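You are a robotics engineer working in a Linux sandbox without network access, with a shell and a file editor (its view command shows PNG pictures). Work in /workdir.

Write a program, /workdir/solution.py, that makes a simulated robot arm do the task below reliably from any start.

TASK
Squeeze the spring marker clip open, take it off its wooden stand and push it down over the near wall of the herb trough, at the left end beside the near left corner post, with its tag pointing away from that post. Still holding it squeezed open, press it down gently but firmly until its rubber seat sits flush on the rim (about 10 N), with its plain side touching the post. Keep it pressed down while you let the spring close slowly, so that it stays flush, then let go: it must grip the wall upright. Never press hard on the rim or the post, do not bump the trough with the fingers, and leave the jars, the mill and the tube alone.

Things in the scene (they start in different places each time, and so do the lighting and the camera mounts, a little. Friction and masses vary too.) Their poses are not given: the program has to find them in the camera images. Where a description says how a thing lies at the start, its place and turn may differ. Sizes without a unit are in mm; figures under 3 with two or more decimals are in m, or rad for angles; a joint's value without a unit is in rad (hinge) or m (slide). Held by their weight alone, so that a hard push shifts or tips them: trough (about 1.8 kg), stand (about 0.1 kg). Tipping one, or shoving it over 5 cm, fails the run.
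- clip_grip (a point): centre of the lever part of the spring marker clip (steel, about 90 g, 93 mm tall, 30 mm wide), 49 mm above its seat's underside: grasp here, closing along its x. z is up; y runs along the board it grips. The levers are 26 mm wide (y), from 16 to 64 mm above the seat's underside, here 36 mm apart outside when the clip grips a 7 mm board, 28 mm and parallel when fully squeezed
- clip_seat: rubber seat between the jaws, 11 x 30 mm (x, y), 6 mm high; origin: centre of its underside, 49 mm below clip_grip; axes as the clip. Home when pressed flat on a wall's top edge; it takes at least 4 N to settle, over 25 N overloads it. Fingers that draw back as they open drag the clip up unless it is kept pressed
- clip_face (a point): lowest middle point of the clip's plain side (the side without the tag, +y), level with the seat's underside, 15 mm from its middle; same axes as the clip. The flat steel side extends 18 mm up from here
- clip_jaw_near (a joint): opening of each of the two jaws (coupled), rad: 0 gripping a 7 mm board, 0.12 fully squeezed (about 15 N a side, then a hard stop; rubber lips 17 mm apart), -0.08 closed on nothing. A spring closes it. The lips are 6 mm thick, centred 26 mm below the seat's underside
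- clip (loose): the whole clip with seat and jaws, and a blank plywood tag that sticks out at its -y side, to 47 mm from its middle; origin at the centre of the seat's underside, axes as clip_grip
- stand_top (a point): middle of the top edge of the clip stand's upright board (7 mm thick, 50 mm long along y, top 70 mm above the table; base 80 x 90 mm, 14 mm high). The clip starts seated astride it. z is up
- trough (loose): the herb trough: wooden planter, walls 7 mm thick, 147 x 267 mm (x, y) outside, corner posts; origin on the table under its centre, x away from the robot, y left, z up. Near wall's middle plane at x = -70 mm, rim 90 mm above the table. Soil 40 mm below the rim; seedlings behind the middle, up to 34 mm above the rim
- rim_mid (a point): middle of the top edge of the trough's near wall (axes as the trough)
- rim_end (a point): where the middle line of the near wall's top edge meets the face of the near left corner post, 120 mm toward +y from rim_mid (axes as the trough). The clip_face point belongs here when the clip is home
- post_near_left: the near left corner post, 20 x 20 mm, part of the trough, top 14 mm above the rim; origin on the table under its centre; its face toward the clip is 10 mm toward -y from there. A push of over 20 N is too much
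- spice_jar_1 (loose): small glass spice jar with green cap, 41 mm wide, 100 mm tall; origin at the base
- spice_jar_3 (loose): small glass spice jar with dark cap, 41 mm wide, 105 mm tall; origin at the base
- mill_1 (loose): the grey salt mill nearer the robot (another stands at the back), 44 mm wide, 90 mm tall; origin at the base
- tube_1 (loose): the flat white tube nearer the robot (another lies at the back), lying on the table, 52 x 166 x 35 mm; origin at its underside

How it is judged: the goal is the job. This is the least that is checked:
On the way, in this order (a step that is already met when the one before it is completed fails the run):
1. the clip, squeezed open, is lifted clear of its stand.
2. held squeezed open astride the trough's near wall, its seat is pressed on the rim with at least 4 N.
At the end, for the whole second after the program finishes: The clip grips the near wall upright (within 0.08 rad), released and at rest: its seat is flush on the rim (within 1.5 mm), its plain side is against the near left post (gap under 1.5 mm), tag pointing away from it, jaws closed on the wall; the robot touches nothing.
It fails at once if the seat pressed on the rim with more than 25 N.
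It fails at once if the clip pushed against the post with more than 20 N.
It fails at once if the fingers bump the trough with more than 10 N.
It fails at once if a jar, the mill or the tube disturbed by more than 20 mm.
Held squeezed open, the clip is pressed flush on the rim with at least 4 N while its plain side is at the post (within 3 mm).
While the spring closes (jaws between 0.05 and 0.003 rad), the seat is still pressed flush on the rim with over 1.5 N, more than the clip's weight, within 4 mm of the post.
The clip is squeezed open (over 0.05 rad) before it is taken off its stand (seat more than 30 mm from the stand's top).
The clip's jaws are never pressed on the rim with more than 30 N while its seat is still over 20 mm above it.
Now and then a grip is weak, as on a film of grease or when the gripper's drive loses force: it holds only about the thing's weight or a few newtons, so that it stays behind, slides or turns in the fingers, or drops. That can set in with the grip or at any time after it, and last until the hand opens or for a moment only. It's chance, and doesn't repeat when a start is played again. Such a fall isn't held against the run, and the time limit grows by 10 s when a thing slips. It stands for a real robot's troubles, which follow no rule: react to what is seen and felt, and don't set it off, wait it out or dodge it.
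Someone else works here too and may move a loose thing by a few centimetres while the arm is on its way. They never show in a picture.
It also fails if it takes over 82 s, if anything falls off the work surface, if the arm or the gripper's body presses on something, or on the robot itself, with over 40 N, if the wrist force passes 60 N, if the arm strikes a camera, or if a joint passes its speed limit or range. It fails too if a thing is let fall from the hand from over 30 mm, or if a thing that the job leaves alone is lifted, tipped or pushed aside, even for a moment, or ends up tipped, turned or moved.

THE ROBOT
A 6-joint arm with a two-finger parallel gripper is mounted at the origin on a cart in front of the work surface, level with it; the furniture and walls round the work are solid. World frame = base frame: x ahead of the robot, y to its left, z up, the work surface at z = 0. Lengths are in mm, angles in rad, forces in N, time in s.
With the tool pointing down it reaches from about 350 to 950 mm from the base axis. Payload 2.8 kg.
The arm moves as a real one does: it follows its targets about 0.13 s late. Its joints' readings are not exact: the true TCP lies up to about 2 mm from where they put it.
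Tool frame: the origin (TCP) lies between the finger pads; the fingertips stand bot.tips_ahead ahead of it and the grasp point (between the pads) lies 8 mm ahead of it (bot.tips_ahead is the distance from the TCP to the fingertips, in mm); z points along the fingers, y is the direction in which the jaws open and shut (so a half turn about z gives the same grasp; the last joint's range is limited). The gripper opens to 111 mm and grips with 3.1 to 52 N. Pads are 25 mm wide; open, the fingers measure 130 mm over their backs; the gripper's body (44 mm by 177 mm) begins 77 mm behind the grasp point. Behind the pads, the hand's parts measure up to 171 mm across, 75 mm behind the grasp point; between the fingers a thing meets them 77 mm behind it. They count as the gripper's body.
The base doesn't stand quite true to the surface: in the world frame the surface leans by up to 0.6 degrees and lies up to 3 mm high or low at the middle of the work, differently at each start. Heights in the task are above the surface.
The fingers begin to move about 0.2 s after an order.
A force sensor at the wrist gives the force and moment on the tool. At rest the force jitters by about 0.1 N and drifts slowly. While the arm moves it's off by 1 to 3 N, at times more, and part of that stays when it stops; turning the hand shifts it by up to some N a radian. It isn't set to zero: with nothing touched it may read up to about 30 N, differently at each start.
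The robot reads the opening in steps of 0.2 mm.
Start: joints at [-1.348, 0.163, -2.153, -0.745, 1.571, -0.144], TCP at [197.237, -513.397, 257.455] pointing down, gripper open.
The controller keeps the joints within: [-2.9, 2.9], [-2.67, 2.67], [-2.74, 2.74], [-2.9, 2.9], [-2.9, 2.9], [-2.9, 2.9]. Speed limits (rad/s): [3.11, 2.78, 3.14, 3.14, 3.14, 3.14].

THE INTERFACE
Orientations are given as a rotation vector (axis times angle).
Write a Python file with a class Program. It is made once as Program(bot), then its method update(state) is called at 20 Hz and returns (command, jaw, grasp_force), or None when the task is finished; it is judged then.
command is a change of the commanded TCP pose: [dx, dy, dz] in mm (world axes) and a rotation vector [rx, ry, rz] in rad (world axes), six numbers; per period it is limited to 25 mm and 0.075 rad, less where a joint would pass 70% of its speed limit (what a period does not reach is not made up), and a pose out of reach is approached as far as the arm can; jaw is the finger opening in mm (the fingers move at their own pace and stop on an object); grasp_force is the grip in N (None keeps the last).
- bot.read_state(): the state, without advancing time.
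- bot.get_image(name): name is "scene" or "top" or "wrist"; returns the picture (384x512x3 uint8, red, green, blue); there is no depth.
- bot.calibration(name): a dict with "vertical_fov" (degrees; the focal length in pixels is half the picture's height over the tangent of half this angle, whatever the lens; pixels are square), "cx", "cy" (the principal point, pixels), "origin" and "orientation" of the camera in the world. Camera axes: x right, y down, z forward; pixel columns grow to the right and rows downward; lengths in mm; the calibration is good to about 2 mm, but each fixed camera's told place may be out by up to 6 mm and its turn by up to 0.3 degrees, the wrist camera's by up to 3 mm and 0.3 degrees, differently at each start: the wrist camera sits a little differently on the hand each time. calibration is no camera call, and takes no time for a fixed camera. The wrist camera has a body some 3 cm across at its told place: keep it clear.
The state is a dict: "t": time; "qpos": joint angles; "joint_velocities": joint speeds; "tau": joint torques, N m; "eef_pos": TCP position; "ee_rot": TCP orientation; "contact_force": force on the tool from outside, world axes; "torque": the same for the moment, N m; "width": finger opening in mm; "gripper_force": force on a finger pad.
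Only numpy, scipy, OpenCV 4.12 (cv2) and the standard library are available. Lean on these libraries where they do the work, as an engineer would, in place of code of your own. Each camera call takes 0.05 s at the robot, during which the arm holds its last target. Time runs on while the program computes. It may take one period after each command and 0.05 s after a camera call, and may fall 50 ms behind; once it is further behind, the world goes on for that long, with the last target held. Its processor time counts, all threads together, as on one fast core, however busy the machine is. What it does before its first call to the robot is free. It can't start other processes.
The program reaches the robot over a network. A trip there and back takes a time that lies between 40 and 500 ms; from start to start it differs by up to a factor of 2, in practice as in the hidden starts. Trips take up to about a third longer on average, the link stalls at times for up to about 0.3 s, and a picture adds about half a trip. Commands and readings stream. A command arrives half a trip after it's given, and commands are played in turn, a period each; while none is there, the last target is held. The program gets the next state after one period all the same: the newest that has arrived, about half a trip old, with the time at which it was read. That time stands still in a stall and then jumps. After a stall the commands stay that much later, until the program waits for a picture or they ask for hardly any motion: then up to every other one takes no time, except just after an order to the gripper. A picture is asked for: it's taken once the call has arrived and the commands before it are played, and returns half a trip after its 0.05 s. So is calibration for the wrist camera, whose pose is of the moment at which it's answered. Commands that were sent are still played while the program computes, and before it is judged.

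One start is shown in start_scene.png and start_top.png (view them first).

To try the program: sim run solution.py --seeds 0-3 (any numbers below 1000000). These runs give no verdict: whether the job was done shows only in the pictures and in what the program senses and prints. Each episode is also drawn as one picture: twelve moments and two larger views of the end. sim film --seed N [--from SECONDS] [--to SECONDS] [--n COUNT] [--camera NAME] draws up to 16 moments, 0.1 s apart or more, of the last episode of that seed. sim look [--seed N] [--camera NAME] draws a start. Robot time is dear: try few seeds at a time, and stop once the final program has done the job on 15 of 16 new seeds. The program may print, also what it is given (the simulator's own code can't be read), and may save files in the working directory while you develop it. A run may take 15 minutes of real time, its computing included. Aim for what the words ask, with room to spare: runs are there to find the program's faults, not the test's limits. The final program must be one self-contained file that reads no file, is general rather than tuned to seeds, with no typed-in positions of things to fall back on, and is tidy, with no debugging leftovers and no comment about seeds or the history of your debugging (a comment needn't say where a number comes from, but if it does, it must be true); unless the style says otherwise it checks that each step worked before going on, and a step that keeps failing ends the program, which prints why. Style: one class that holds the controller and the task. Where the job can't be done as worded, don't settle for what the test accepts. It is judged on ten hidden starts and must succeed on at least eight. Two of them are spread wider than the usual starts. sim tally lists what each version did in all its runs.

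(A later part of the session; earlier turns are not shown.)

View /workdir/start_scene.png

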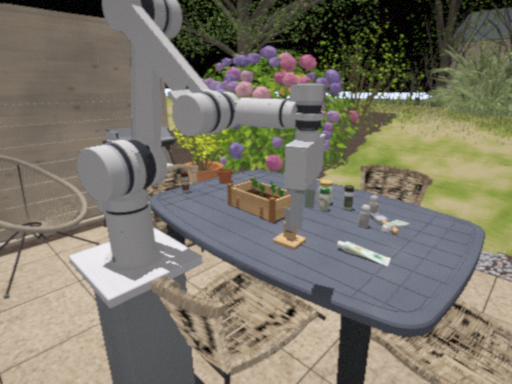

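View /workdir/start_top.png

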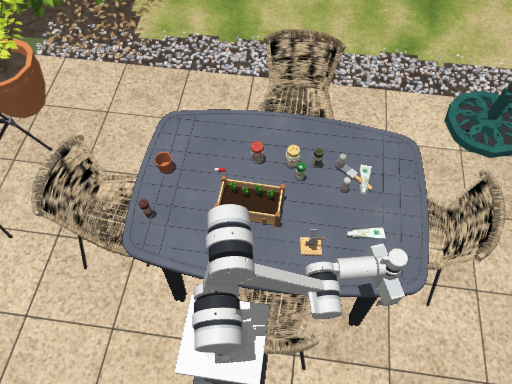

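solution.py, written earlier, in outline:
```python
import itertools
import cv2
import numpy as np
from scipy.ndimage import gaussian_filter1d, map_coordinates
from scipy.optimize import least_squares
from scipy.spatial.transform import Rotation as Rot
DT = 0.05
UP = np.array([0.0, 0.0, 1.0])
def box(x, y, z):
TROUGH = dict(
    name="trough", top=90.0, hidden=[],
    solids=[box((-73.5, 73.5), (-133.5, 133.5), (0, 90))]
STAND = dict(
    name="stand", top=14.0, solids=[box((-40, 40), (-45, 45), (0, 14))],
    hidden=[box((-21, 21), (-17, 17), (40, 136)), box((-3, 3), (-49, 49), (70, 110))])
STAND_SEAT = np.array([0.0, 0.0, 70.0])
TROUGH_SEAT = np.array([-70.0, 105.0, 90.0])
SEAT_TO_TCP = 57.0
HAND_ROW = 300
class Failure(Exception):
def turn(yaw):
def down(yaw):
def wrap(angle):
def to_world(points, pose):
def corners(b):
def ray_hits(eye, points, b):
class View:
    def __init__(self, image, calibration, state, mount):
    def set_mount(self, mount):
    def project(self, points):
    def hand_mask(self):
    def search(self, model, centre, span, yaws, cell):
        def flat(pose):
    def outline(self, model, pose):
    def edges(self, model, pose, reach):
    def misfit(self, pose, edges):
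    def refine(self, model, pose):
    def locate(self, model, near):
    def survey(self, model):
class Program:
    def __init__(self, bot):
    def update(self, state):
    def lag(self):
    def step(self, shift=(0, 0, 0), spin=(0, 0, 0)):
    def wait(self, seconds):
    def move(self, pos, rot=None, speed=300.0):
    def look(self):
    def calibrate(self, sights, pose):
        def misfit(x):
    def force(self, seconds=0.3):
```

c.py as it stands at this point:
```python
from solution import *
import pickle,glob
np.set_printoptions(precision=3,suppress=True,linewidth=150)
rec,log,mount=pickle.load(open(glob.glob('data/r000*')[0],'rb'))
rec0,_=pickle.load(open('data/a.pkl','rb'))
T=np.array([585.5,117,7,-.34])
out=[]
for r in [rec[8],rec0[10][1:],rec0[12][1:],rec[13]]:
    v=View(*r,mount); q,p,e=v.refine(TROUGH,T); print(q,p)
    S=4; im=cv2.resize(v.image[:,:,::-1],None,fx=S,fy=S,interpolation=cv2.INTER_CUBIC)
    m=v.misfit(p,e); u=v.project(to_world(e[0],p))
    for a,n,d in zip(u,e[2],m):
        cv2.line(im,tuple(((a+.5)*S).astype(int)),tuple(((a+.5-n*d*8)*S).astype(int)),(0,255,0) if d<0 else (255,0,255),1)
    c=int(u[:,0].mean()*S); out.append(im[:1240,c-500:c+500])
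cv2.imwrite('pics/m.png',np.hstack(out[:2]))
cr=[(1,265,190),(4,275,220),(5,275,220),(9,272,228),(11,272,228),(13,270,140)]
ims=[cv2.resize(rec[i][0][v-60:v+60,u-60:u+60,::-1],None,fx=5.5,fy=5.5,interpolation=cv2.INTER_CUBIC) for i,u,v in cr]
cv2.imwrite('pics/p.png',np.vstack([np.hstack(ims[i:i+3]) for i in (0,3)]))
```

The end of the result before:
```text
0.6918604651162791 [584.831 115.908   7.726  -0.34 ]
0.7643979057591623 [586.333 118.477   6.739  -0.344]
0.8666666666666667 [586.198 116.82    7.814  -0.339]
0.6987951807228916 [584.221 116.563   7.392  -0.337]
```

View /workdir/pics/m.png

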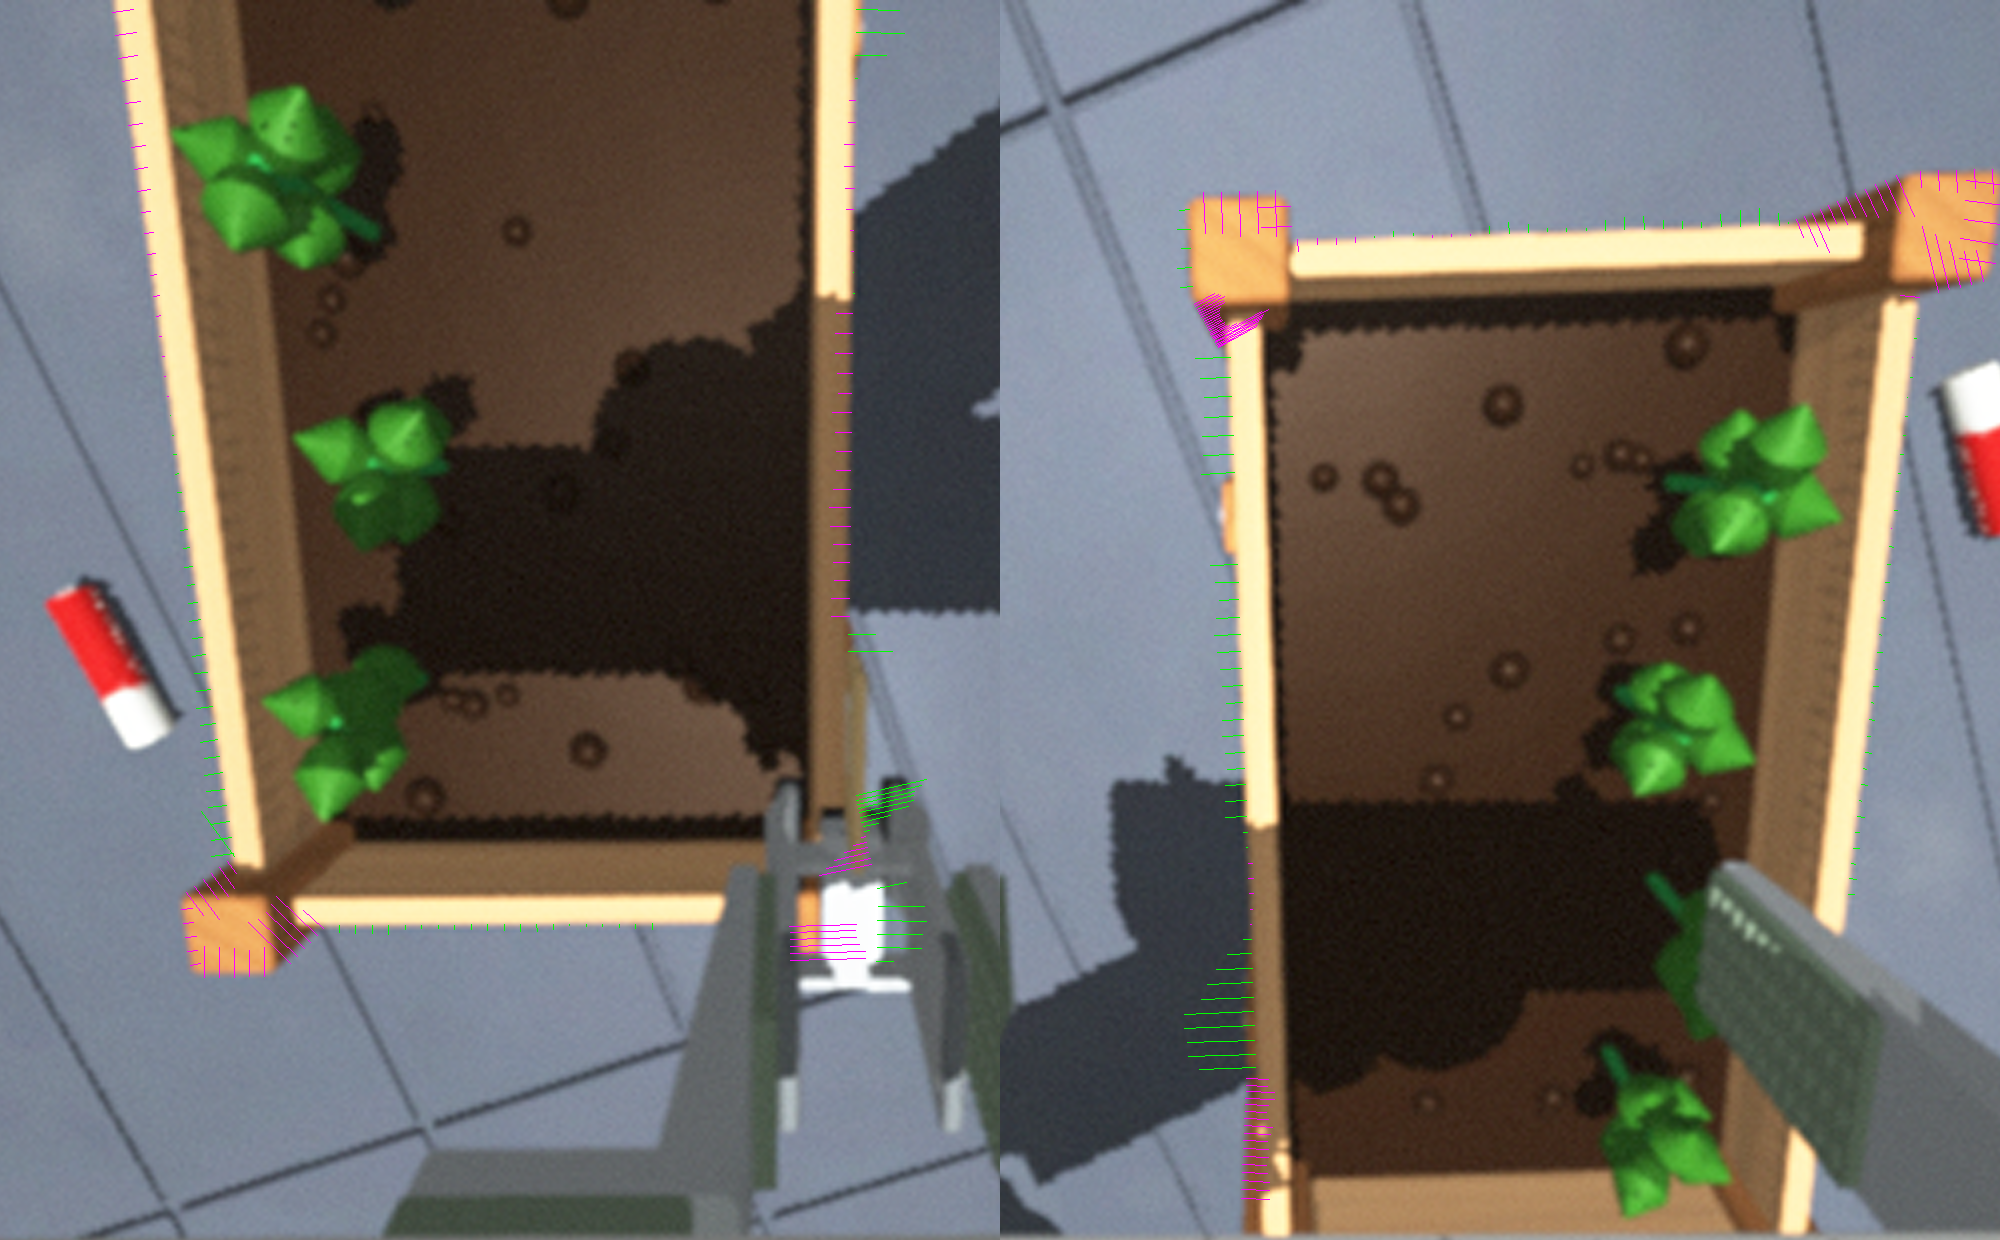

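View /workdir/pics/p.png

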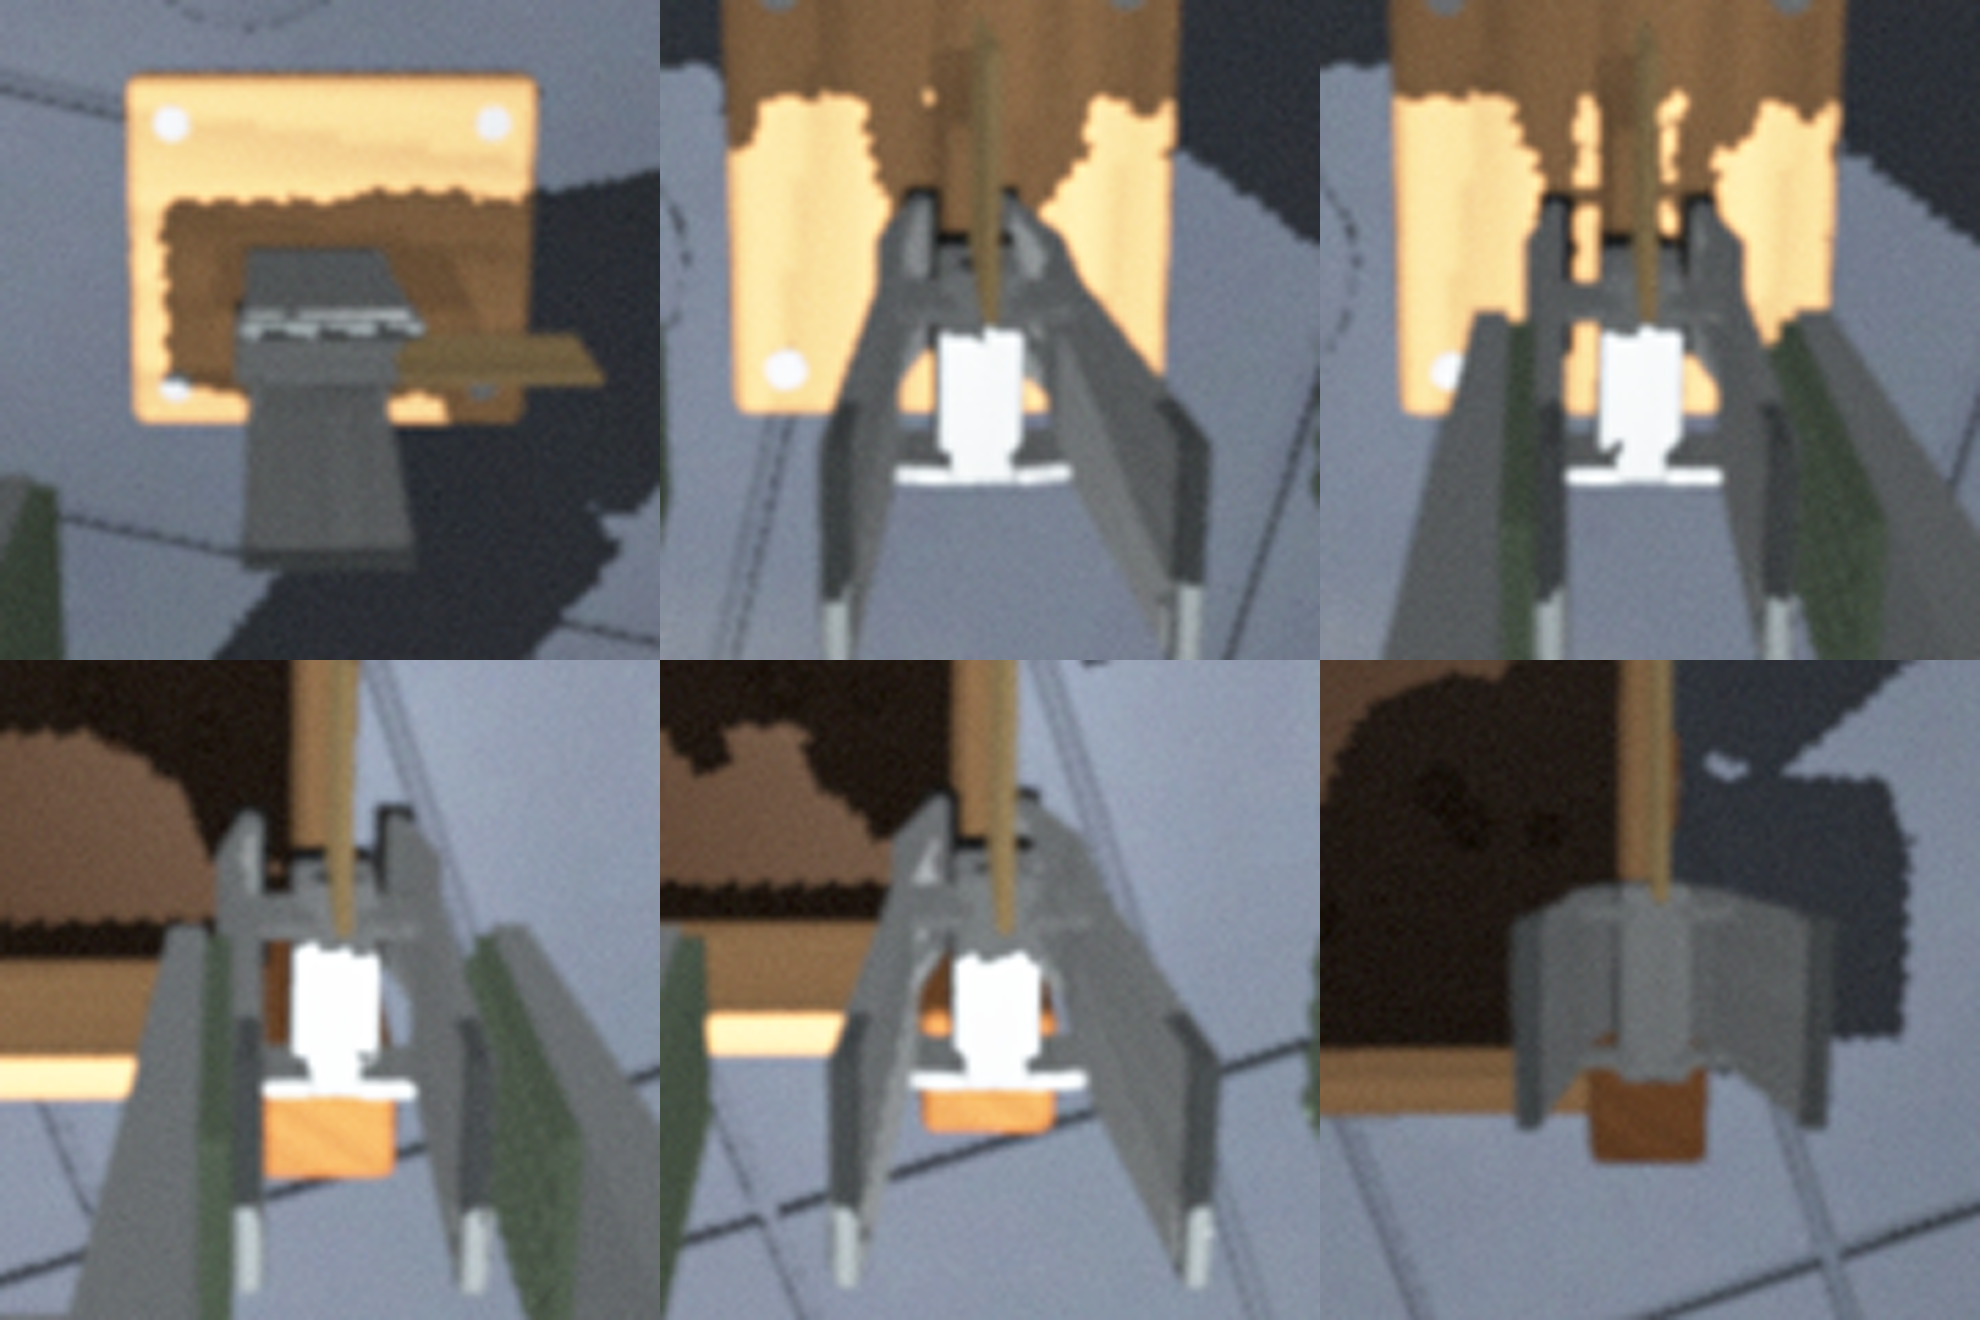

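```bash
cd /workdir; cat > c.py <<'E'
from solution import *
import solution as so
import pickle,glob
np.set_printoptions(precision=3,suppress=True,linewidth=170)
rec,log,mount=pickle.load(open(glob.glob('data/r000*')[0],'rb'))
rec0,_=pickle.load(open('data/a.pkl','rb'))
print(rec[8][0][100,262:282].T); print(rec[8][0][20,262:282].T)
T=np.array([585.5,117,5,-.34]);S=np.array([613,-175.4,2,.228])
def W(p,pose): return p@(Rot.from_rotvec([pose[4],pose[5],0])*Rot.from_rotvec([0,0,pose[3]])).as_matrix().T+pose[:3]
for gam in (1,1.6,2.2,3):
  D=[]
  for k,rs,M,p0 in((0,[r[1:] for r in rec0[1:9]]+rec[1:5],STAND,S),(1,[r[1:] for r in rec0[9:15]],TROUGH,T)):
    for r in rs:
        v=View(*r,mount); f=(v.image/255.)**gam; v.wood=(f[...,0]-.85**gam*f[...,2])*255*2**(gam-1)
        q,p,e=v.refine(M,p0); e,_=v.edges(M,p,3)
        br=map_coordinates(v.image[...,0].astype(float),(e[1]-1.8*e[2]).T[::-1],order=1)
        post=(abs(e[0][:,0])>74)|(abs(e[0][:,1])>134)|(e[0][:,2]>91)
        D.append((k,v,e,br>200,post))
  for nb in (0,1):
    def f(x):
        o=[]
        for k,v,e,lit,post in D:
            v.set_mount(np.r_[x[10:12],0,x[12:15]]); pose=np.r_[x[4*k:4*k+4],x[8:10]]
            o.append(((v.project(W(e[0],pose))-e[1])*e[2]).sum(1)+nb*(np.where(lit,x[15],x[16])+x[17]*post*k))
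        return np.concatenate(o+[x[15:]*.01])
    r=least_squares(f,np.r_[S,T,np.zeros(10)],loss='soft_l1',f_scale=.3,x_scale='jac');print(gam,r.x[:8],r.x[8:10]*1e3,r.x[10:12],r.x[12:15]*1e3,r.x[15:],round(r.cost),len(r.fun))
E
python3 c.py
```

```text
[[ 63  93 123 137 142 138 135 136 133 123  94  58  52  53  52  55  50  46  49  54]
 [ 47  70  94 104 107 107 105 103 100  95  76  61  56  54  57  59  55  54  53  57]
 [ 30  47  65  72  75  73  72  71  70  71  68  67  66  65  62  65  63  61  60  66]]
[[ 65 111 203 253 255 254 254 254 254 254 248 193 132 123 127 125 125 125 125 126]
 [ 50  83 154 225 241 240 240 239 239 236 211 158 134 135 137 134 133 135 133 135]
 [ 36  58 104 160 183 184 185 185 181 175 150 136 144 154 158 153 155 154 151 152]]
1 [ 612.953 -175.181    2.916    0.233  586.606  118.109    6.533   -0.335] [ 6.92  -6.923] [ 1.027 -2.739] [-5.034  3.591 -5.007] [0. 0. 0.] 169 2034
1 [ 612.911 -175.232    3.333    0.235  586.175  118.146    7.104   -0.332] [ 7.359 -3.344] [ 0.52  -2.593] [-4.135  4.365 -7.51 ] [ 0.039 -0.184 -0.696] 117 2034
1.6 [ 612.853 -175.066    2.033    0.233  586.761  118.126    6.208   -0.335] [ 6.697 -8.366] [ 1.156 -2.707] [-4.937  3.449 -5.365] [0. 0. 0.] 169 1999
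1.6 [ 612.896 -175.121    3.223    0.235  586.179  118.165    7.149   -0.332] [ 7.404 -3.565] [ 0.455 -2.553] [-4.099  4.672 -7.44 ] [-0.114 -0.26  -0.578] 126 1999
2.2 [ 612.751 -174.976    1.248    0.232  586.858  118.149    5.957   -0.335] [ 6.489 -9.455] [ 1.315 -2.678] [-4.87   3.204 -5.552] [0. 0. 0.] 179 1979
2.2 [ 612.871 -175.07     3.103    0.235  586.209  118.162    7.207   -0.331] [ 6.854 -3.974] [ 0.469 -2.497] [-3.889  4.751 -7.93 ] [-0.239 -0.344 -0.501] 140 1979
3 [ 612.629 -174.891    0.266    0.232  587.052  118.117    5.63    -0.334] [  5.48  -11.725] [ 1.331 -2.607] [-4.685  3.452 -5.543] [0. 0. 0.] 196 1953
3 [ 612.84  -175.028    3.013    0.236  586.224  118.142    7.316   -0.331] [ 6.165 -4.294] [ 0.356 -2.411] [-3.547  5.182 -8.435] [-0.39  -0.465 -0.465] 157 1953
```

```bash
cd /workdir; cat > c.py <<'E'
from solution import *
import pickle,glob,time
from scipy.optimize import minimize
np.set_printoptions(precision=3,suppress=True,linewidth=170)
rec,log,mount=pickle.load(open(glob.glob('data/r000*')[0],'rb'))
rec0,_=pickle.load(open('data/a.pkl','rb'))
def solids(a):
    out=[corners(box((-5.5,5.5),(-15,15),(0,18)))]+[corners(box((-11,11),y,(10,18))) for y in((-15,-13),(13,15))]
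    for s in(-1,1):
        pv=np.array([s*9,0,16]); out.append(Rot.from_rotvec([0,s*(.12-a),0]).apply(corners(box(sorted((s*11,s*14)),(-13,13),(-29,64)))-pv)+pv)
    return np.array(out)
def steel(v):
    f=cv2.GaussianBlur(v.image.astype(np.float32),(0,0),.6); c=(f[...,0]-f[...,2])/(f[...,0]+f[...,2]+20)
    c0=np.median(c[330:]); 
    s=np.clip((.05-abs(c-c0))/.02,-1,1); s=np.minimum(s,np.clip((f[...,1]-55)/10,-1,1))
    return np.where(v.hand_mask(),0,s).astype(np.float32),c0
def fit(v,base,a,x0):
    s,c0=steel(v); S=solids(a); K=3
    c=v.project(to_world(np.array([0,0,20.]),base)); o=(c-70).astype(int); roi=cv2.warpAffine(s,np.array([[1/K,0,o[0]],[0,1/K,o[1]]],float),(140*K,140*K),flags=cv2.INTER_LINEAR|cv2.WARP_INVERSE_MAP)
    def mask(x):
        uv=v.project(to_world((S-[0,0,20])@Rot.from_rotvec([x[2]/50,0,0]).as_matrix().T+[x[3],x[0],x[1]+20],base)); m=np.zeros(roi.shape,np.uint8)
        for u in uv: cv2.fillConvexPoly(m,cv2.convexHull(np.round((u-o)*K*8).astype(np.int32)),1,shift=3)
        return m
    f=lambda x:-cv2.mean(roi*mask(x))[0]*140*140
    t=time.time();r=minimize(f,x0,method='Nelder-Mead',options=dict(initial_simplex=np.vstack([x0,x0+3*np.eye(4)]),xatol=.1,fatol=.3))
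    m=mask(r.x);print(r.x,-r.fun/m.sum()*9,c0,r.nfev,time.time()-t)
    im=cv2.warpAffine(v.image[:,:,::-1],np.array([[1/K,0,o[0]],[0,1/K,o[1]]],float),(140*K,140*K),flags=cv2.INTER_LINEAR|cv2.WARP_INVERSE_MAP); g=cv2.cvtColor((roi*127+128).astype(np.uint8),8)
    for i in(im,g): cv2.drawContours(i,cv2.findContours(m,1,1)[0],-1,(0,255,0))
    return np.vstack([im,g])
S=np.array([612.95,-175.4,72.1,.225]);out=[]
for r in rec[1:5]+[rec0[5][1:]]: out.append(fit(View(*r,mount),S,0,np.zeros(4)))
for r in rec[5:10]:
    v=View(*r,mount); out.append(fit(v,np.r_[v.tcp-57*UP,np.arctan2(v.tool[1,0],v.tool[0,0])+np.pi/2],.12,np.zeros(4)))
cv2.imwrite('pics/m.png',np.vstack([np.hstack(out[:5]),np.hstack(out[5:])]))
E
python3 c.py; for s in $(seq 10 33); do sim look --seed $s --camera top >/dev/null; done; python3 -c "
import cv2,numpy as np
ims=[cv2.imread(f'pics/look_{i}.png') for i in range(7,31)]
ims=[cv2.resize(i[120:290,130:400],None,fx=1.6,fy=1.6,interpolation=cv2.INTER_CUBIC) for i in ims]
cv2.imwrite('pics/p.png',np.vstack([np.hstack(ims[i:i+4]) for i in range(0,24,4)]))
"; ls pics
```

View /workdir/pics/m.png

View /workdir/pics/p.png

```text
[ 3.954 -3.392  0.86  -1.638] 0.7540049839644349 0.0072413003 90 0.05676984786987305
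[ 4.942  0.445  1.605 -0.842] 0.6495658265842367 0.002790174 94 0.06254267692565918
[ 5.017 -0.096  1.197 -1.36 ] 0.6572713355716897 0.002729179 127 0.07996273040771484
[ 6.117 -1.811  0.663 -1.663] 0.7000868113006152 0.0027177227 105 0.07904338836669922
[ 5.709 -2.793  2.658 -1.002] 0.7424026868088913 0.002722242 117 0.09046268463134766
[ 6.985 -3.025  2.389 -1.081] 0.3990369980998306 0.0027601663 94 0.06153106689453125
[ 5.922 -1.335  1.995 -1.215] 0.428048717358789 0.002761634 85 0.05417156219482422
[ 4.544  1.641  2.621 -0.903] 0.4128493179320726 0.0027113813 91 0.05600452423095703
[ 5.911 -0.556  0.602 -1.071] 0.4150055587830882 0.0026618883 110 0.08813834190368652
[ 5.28   0.197 -0.138 -0.766] 0.4316062366876715 0.0027125194 89 0.05546259880065918
film_2_0.png
film_3_0.png
look_1.png
look_10.png
look_11.png
look_12.png
look_13.png
look_14.png
look_15.png
look_16.png
look_17.png
look_18.png
look_19.png
look_2.png
look_20.png
look_21.png
look_22.png
look_23.png
look_24.png
look_25.png
look_26.png
look_27.png
look_28.png
look_29.png
look_3.png
look_30.png
look_4.png
look_5.png
look_6.png
look_7.png
look_8.png
look_9.png
m.png
p.png
p1.png
p_scene.png
p_top.png
p_wrist.png
```

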